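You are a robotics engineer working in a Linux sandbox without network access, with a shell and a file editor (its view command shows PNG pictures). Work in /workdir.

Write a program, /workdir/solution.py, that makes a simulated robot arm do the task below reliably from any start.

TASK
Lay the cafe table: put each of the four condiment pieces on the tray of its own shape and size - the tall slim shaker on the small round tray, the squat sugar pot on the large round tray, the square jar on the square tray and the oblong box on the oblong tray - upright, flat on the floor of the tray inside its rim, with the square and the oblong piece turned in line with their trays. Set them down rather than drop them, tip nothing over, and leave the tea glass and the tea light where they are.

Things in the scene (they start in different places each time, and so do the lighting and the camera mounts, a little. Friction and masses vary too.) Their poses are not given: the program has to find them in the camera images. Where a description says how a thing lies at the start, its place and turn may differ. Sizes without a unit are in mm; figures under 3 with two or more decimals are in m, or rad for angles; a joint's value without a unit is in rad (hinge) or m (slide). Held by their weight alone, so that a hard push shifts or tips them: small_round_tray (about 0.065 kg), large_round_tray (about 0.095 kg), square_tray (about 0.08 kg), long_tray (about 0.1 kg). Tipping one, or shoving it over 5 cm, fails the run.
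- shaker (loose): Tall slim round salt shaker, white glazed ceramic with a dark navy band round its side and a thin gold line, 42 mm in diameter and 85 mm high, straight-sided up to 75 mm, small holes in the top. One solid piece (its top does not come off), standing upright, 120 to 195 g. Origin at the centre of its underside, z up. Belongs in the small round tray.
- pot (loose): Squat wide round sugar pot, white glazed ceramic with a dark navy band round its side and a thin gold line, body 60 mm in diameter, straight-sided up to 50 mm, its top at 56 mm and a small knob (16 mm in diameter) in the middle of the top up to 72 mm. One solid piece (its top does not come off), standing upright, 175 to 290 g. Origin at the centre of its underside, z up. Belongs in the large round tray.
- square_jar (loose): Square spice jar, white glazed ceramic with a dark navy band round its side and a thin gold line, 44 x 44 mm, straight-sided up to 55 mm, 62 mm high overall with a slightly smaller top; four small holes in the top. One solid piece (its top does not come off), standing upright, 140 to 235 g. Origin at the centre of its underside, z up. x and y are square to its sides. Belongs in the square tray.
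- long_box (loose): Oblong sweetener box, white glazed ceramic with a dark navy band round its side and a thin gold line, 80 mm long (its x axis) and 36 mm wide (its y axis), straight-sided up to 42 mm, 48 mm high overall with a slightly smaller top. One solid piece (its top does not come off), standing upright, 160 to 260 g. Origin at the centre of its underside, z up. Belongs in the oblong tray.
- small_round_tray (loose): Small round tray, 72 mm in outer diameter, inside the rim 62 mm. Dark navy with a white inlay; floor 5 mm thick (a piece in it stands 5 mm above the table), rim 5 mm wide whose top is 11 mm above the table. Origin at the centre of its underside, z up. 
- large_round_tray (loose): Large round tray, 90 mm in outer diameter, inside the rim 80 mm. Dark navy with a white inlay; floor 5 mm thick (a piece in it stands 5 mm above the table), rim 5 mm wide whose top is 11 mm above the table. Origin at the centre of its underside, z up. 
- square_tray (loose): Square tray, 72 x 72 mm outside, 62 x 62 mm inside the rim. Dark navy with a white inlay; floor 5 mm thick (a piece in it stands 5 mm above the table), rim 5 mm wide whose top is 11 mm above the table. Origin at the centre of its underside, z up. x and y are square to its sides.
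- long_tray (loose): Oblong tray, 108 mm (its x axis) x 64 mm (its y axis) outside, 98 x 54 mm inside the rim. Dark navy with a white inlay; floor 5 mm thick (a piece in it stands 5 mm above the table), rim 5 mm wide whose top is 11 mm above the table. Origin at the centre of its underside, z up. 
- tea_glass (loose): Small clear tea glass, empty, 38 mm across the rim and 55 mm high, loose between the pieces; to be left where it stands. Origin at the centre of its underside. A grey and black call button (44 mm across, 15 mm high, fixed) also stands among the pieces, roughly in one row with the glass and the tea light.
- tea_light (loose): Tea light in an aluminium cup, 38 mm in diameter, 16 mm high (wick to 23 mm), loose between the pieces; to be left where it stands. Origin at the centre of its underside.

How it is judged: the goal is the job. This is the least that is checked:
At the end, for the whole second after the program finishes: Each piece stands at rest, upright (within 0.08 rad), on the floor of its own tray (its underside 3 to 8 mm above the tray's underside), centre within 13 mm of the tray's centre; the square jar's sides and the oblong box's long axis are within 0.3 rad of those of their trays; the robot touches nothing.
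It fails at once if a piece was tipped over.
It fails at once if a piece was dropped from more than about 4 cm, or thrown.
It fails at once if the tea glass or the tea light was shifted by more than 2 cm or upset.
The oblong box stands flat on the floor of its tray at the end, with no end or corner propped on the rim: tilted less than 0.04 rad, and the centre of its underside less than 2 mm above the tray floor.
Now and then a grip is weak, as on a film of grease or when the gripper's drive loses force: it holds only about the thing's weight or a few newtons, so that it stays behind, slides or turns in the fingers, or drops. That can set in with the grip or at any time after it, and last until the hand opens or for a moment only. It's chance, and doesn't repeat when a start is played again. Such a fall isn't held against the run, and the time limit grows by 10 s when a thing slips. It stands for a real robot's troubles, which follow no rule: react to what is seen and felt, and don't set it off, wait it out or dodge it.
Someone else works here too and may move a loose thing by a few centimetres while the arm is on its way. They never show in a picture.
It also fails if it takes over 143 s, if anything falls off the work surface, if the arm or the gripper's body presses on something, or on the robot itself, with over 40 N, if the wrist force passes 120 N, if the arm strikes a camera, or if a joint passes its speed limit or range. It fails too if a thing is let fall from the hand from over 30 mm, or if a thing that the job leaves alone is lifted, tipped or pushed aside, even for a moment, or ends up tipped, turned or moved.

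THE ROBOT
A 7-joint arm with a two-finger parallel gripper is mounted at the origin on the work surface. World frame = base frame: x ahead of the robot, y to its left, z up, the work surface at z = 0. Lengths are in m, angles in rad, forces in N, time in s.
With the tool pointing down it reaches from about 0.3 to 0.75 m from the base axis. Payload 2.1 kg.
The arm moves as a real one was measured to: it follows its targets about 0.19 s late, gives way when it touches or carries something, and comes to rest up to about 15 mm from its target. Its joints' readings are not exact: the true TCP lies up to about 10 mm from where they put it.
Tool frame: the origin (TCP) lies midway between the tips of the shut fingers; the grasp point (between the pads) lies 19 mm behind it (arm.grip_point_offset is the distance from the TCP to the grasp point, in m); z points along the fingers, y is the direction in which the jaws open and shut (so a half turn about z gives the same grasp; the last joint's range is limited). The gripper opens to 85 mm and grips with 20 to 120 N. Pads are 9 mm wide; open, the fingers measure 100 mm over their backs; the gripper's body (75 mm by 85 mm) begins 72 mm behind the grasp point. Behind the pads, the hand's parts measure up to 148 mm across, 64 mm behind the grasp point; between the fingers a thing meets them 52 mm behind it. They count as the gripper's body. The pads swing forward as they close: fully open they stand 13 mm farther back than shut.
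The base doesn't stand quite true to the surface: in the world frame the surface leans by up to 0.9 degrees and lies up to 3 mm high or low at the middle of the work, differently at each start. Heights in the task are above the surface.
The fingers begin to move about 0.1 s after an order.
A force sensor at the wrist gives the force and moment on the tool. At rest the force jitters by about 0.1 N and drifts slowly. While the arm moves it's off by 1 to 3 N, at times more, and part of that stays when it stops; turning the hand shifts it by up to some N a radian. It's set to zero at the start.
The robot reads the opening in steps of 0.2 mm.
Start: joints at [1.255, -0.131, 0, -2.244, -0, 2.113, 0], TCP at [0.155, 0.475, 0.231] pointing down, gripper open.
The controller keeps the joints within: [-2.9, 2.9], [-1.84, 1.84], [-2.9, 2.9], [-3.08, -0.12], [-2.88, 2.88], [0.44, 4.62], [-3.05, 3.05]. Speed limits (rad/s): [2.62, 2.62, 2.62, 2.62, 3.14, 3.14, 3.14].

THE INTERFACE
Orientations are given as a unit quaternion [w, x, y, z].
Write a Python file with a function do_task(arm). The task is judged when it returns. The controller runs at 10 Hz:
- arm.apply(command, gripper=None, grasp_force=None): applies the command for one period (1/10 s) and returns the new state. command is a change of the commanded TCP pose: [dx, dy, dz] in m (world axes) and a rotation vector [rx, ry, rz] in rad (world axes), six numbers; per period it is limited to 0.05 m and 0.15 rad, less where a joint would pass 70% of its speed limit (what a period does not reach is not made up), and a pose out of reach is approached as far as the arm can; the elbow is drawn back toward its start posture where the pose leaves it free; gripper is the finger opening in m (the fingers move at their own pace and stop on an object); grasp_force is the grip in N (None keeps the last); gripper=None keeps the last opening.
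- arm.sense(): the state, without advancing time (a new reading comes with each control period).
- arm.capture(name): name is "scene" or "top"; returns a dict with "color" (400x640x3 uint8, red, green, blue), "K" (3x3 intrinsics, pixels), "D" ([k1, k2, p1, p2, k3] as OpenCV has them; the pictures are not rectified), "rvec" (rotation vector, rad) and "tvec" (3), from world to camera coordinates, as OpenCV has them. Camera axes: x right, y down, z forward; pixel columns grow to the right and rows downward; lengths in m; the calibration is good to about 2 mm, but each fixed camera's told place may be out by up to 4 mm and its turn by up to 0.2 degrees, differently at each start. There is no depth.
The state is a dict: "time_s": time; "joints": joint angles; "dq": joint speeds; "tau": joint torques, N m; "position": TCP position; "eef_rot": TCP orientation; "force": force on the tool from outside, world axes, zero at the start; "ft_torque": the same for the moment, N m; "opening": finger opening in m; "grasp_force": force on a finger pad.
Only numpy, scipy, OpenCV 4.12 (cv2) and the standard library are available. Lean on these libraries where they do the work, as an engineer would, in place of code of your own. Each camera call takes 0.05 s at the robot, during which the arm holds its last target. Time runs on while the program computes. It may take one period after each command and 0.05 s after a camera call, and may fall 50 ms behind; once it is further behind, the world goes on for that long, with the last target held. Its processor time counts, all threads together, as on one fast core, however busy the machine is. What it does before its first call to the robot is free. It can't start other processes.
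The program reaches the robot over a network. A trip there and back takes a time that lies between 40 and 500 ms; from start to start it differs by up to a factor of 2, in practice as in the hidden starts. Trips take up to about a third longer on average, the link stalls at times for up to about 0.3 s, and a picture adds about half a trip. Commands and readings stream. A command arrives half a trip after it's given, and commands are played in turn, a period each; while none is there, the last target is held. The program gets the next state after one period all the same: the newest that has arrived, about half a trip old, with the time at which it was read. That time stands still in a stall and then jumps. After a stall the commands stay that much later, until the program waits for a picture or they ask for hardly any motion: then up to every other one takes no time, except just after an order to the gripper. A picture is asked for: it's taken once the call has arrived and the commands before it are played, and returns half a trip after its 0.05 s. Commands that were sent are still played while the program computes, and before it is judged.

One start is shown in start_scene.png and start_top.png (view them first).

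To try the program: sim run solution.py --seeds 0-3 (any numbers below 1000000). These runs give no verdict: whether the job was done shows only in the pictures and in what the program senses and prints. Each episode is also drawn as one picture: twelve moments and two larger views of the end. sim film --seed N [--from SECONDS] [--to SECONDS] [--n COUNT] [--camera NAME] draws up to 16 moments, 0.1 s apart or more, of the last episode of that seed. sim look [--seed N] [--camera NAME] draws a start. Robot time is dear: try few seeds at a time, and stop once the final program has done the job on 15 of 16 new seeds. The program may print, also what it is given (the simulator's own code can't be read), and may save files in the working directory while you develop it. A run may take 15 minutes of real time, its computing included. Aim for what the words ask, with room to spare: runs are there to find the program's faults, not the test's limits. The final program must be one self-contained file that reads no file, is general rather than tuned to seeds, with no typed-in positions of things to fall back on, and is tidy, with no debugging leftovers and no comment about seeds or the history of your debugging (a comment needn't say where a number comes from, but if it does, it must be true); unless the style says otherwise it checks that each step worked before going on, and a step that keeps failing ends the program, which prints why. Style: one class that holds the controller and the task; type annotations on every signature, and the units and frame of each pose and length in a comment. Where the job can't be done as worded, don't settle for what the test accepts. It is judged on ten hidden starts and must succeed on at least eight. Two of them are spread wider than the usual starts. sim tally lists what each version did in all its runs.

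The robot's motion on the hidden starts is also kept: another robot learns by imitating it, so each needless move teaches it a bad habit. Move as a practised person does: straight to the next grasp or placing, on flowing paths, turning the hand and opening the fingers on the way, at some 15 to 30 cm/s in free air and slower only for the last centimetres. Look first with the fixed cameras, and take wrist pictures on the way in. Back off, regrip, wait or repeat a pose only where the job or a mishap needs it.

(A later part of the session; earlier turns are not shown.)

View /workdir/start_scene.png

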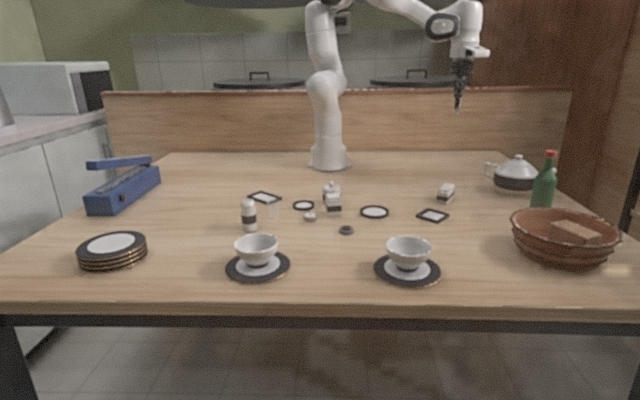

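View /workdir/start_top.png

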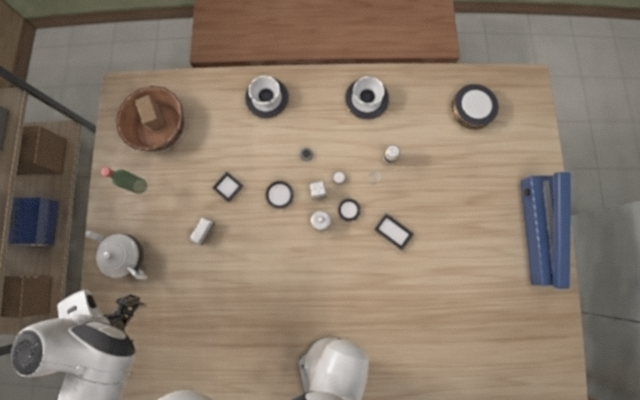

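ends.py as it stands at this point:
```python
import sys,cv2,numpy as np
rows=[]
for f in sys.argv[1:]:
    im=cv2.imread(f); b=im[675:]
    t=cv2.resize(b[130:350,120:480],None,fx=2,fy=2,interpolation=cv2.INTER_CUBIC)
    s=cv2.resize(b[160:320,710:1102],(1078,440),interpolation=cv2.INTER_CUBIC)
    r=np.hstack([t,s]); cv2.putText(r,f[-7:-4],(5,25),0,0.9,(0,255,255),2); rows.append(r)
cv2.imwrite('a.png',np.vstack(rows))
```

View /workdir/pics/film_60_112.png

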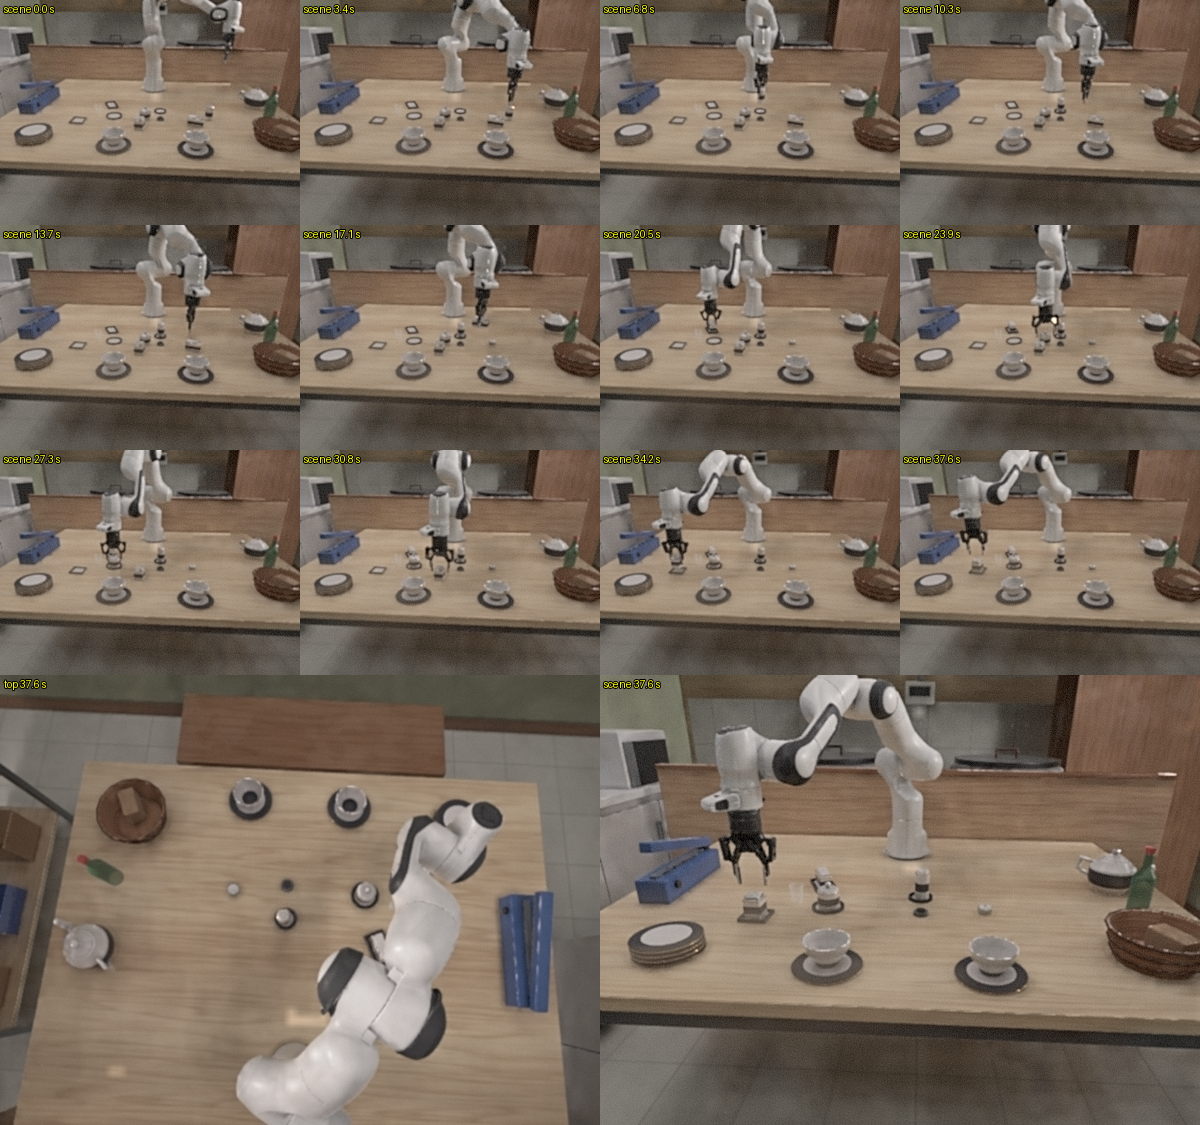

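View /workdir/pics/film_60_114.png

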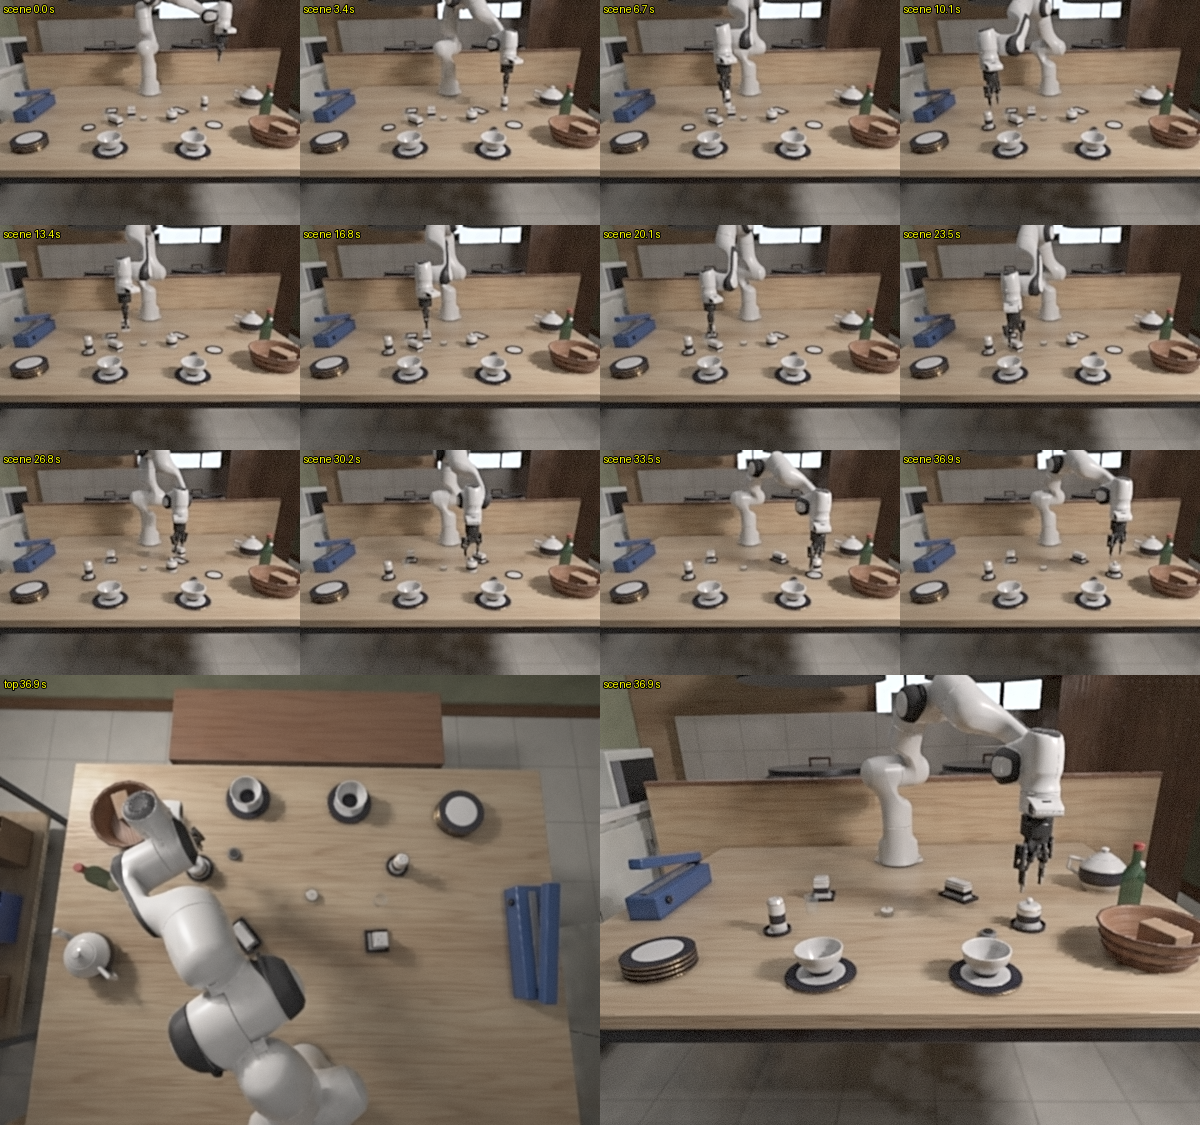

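```bash
cd /workdir && p=$(sim film --seed 112 --from 12.0 --to 14.2 --n 12 | grep -o '/workdir[^ ]*'); cp $p b.png; sim run solution.py --seeds 116-119 | tee o.txt; python ends.py $(grep -o '/workdir/pics/[^ ]*png' o.txt)
```

View /workdir/b.png

View /workdir/a.png

```text
seed 116: ran (32.75 s, 0.92 s of it while the program computed)
  peaks (forces smoothed over 0.04 s; joint_speed as a share of its limit): {'wrist_N': 11.05, 'joint_speed': 0.26}
  printed:
    all four pieces stand on their trays
seed 117: ran (38.48 s, 0.92 s of it while the program computed)
  peaks (forces smoothed over 0.04 s; joint_speed as a share of its limit): {'wrist_N': 8.96, 'joint_speed': 0.3}; upsets: ['shaker was moved 29 mm at 6.5 s']
  printed:
    the grip on the shaker is weak
    all four pieces stand on their trays
seed 118: ran (32.71 s, 1.0 s of it while the program computed)
  peaks (forces smoothed over 0.04 s; joint_speed as a share of its limit): {'wrist_N': 9.91, 'joint_speed': 0.4}; upsets: ['shaker was moved 15 mm at 6.4 s']
  printed:
    the shaker has been moved
    all four pieces stand on their trays
seed 119: ran (34.45 s, 0.9 s of it while the program computed)
  peaks (forces smoothed over 0.04 s; joint_speed as a share of its limit): {'wrist_N': 11.63, 'joint_speed': 0.38}; upsets: ['shaker was moved 27 mm at 2.8 s']
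  printed:
    the shaker has been moved
    all four pieces stand on their trays
seed 116 drawn, picture: /workdir/pics/film_64_116.png
seed 117 drawn, picture: /workdir/pics/film_64_117.png
seed 118 drawn, picture: /workdir/pics/film_64_118.png
seed 119 drawn, picture: /workdir/pics/film_64_119.png
4 run
```

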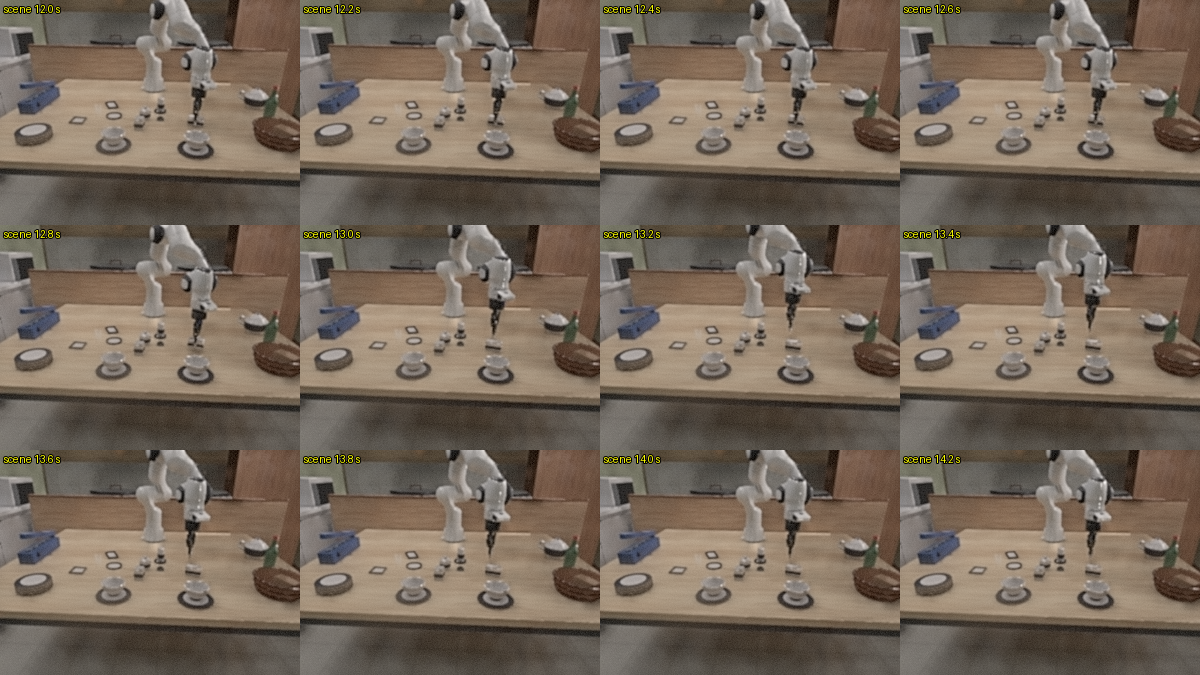

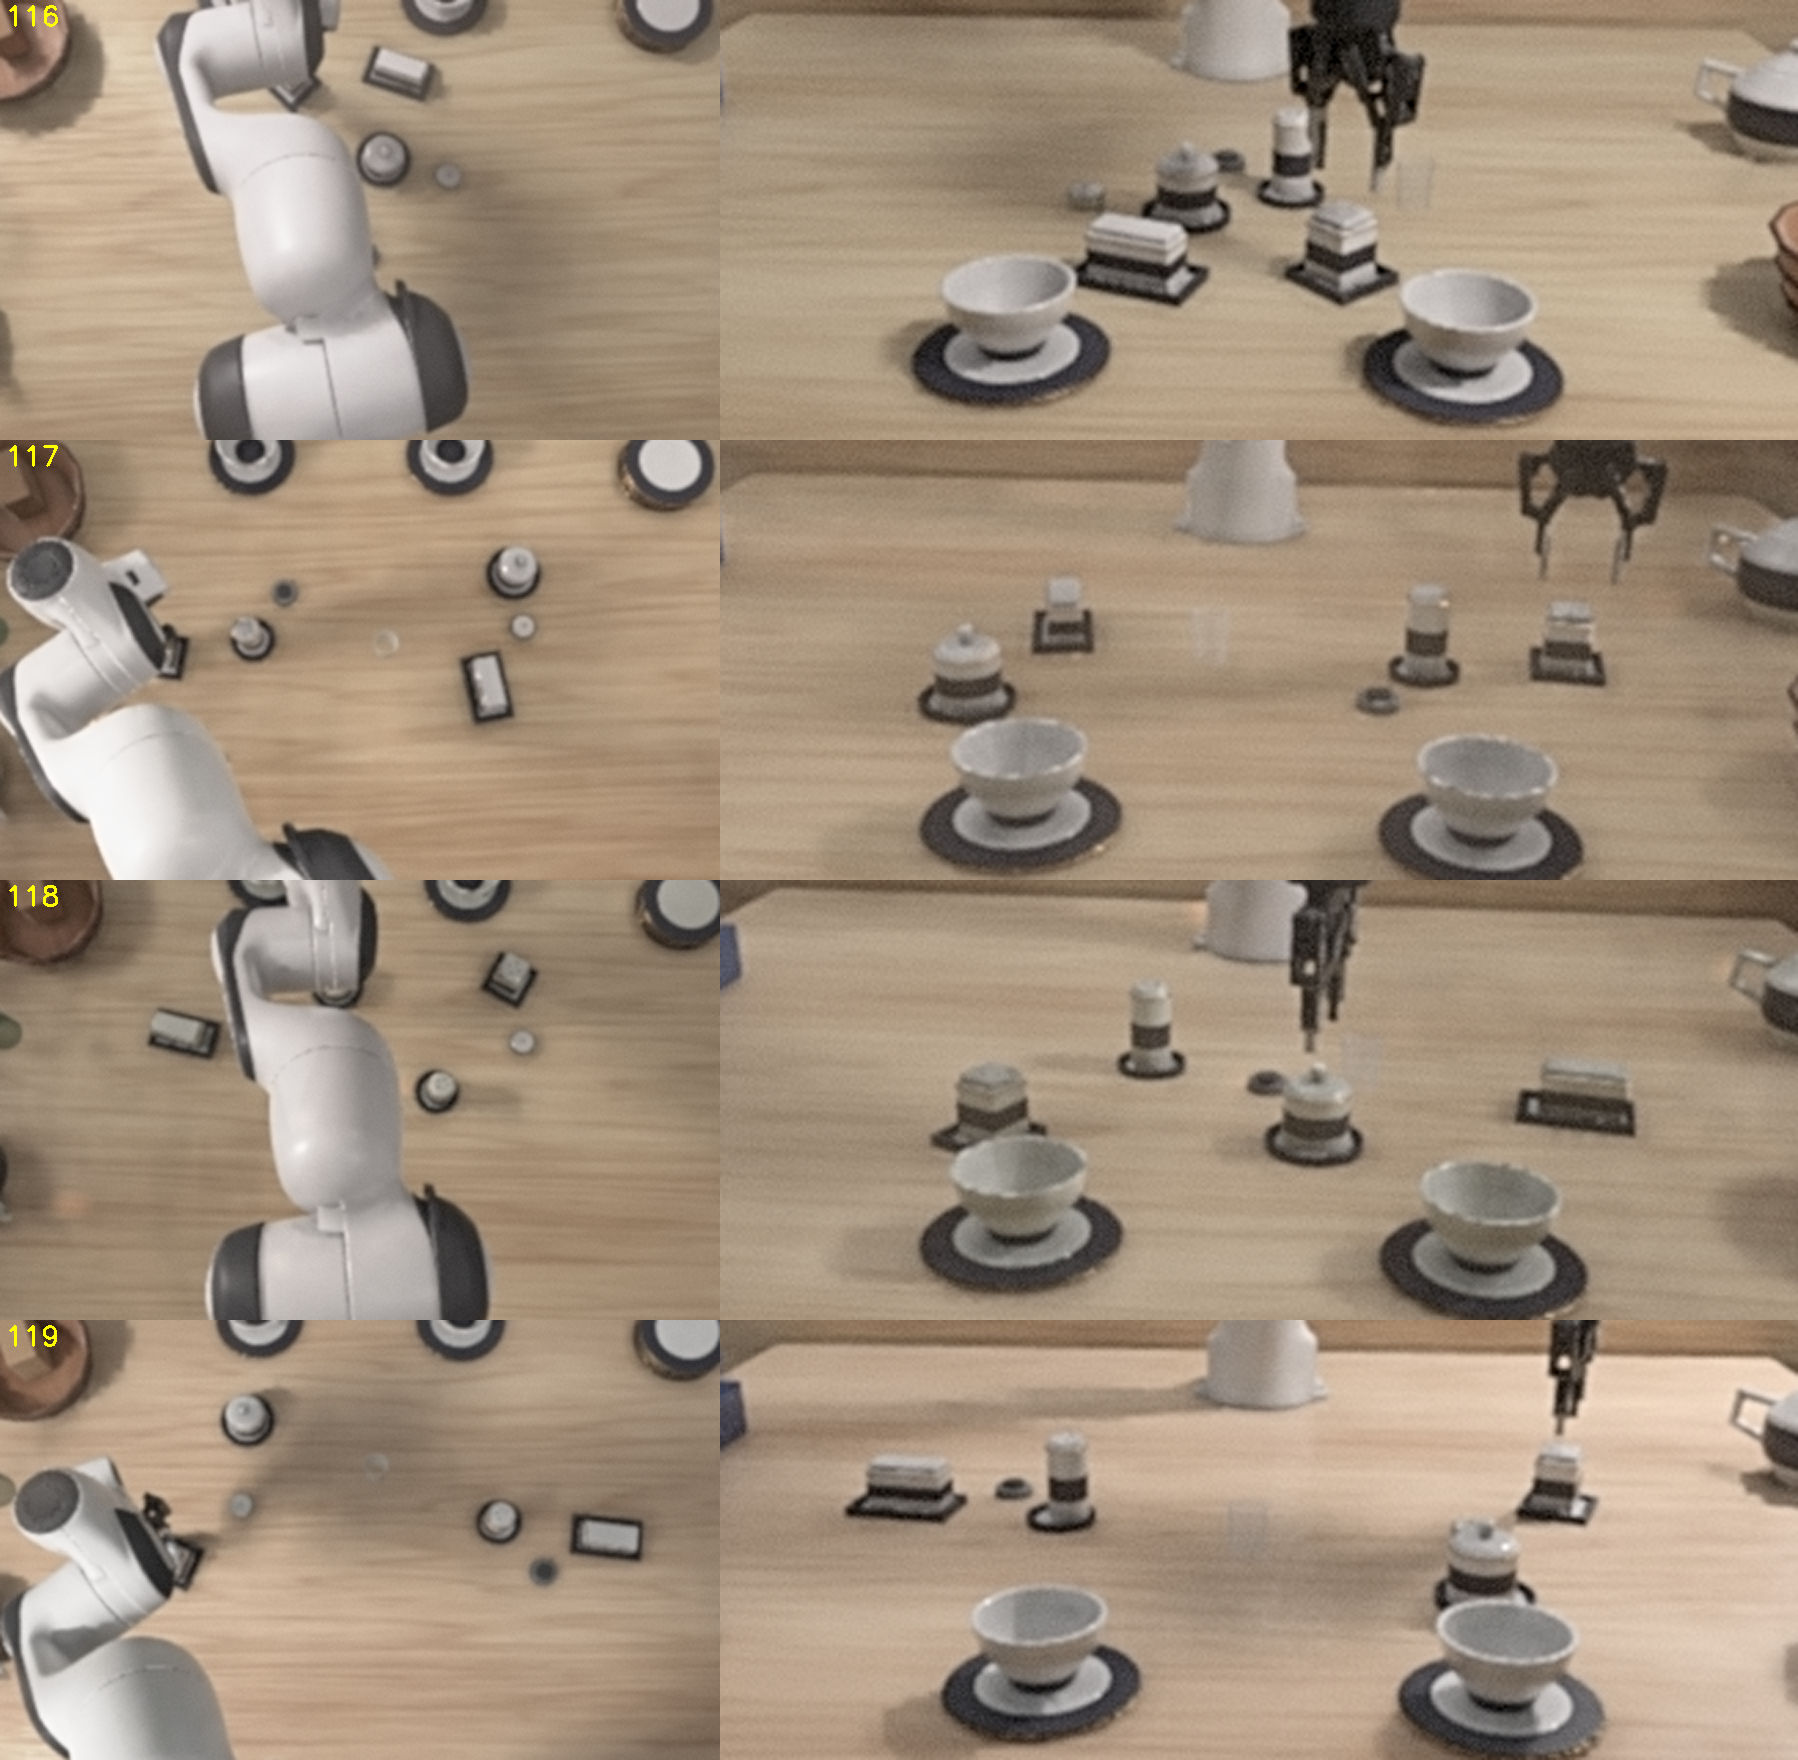

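```bash
cd /workdir && python - <<'EOF'
import cv2,numpy as np
a=cv2.imread('pics/film_64_118.png')[675:]; b=cv2.imread('pics/film_64_119.png')[675:]
z=lambda im,x,y: cv2.resize(im[y-25:y+25,x-35:x+35],None,fx=9,fy=9,interpolation=cv2.INTER_CUBIC)
cv2.imwrite('b.png',np.vstack([np.hstack([z(a,1021,238),z(a,212,206)]),np.hstack([z(b,834,219),z(b,370,230)])]))
EOF
sim run solution.py --seeds 120-123 | tee o.txt; python ends.py $(grep -o '/workdir/pics/[^ ]*png' o.txt)
```

View /workdir/b.png

View /workdir/a.png

```text
seed 120: ran (35.43 s, 0.93 s of it while the program computed)
  peaks (forces smoothed over 0.04 s; joint_speed as a share of its limit): {'wrist_N': 6.79, 'joint_speed': 0.44}
  printed:
    the long_box has been moved
    all four pieces stand on their trays
seed 121: ran (40.87 s, 0.98 s of it while the program computed)
  peaks (forces smoothed over 0.04 s; joint_speed as a share of its limit): {'wrist_N': 11.13, 'joint_speed': 0.3}; upsets: ['shaker was moved 15 mm at 3.4 s']
  printed:
    the shaker has been moved
    the grip on the long_box is weak
    all four pieces stand on their trays
seed 122: ran (34.44 s, 1.0 s of it while the program computed)
  peaks (forces smoothed over 0.04 s; joint_speed as a share of its limit): {'wrist_N': 8.94, 'joint_speed': 0.4}; upsets: ['shaker was moved 25 mm at 2.6 s']
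  printed:
    all four pieces stand on their trays
seed 123: ran (38.41 s, 1.08 s of it while the program computed)
  peaks (forces smoothed over 0.04 s; joint_speed as a share of its limit): {'wrist_N': 10.72, 'joint_speed': 0.36}; upsets: ['shaker was moved 18 mm at 5.4 s']
  printed:
    the grip on the long_box is weak
    all four pieces stand on their trays
seed 120 drawn, picture: /workdir/pics/film_68_120.png
seed 121 drawn, picture: /workdir/pics/film_68_121.png
seed 122 drawn, picture: /workdir/pics/film_68_122.png
seed 123 drawn, picture: /workdir/pics/film_68_123.png
4 run
```

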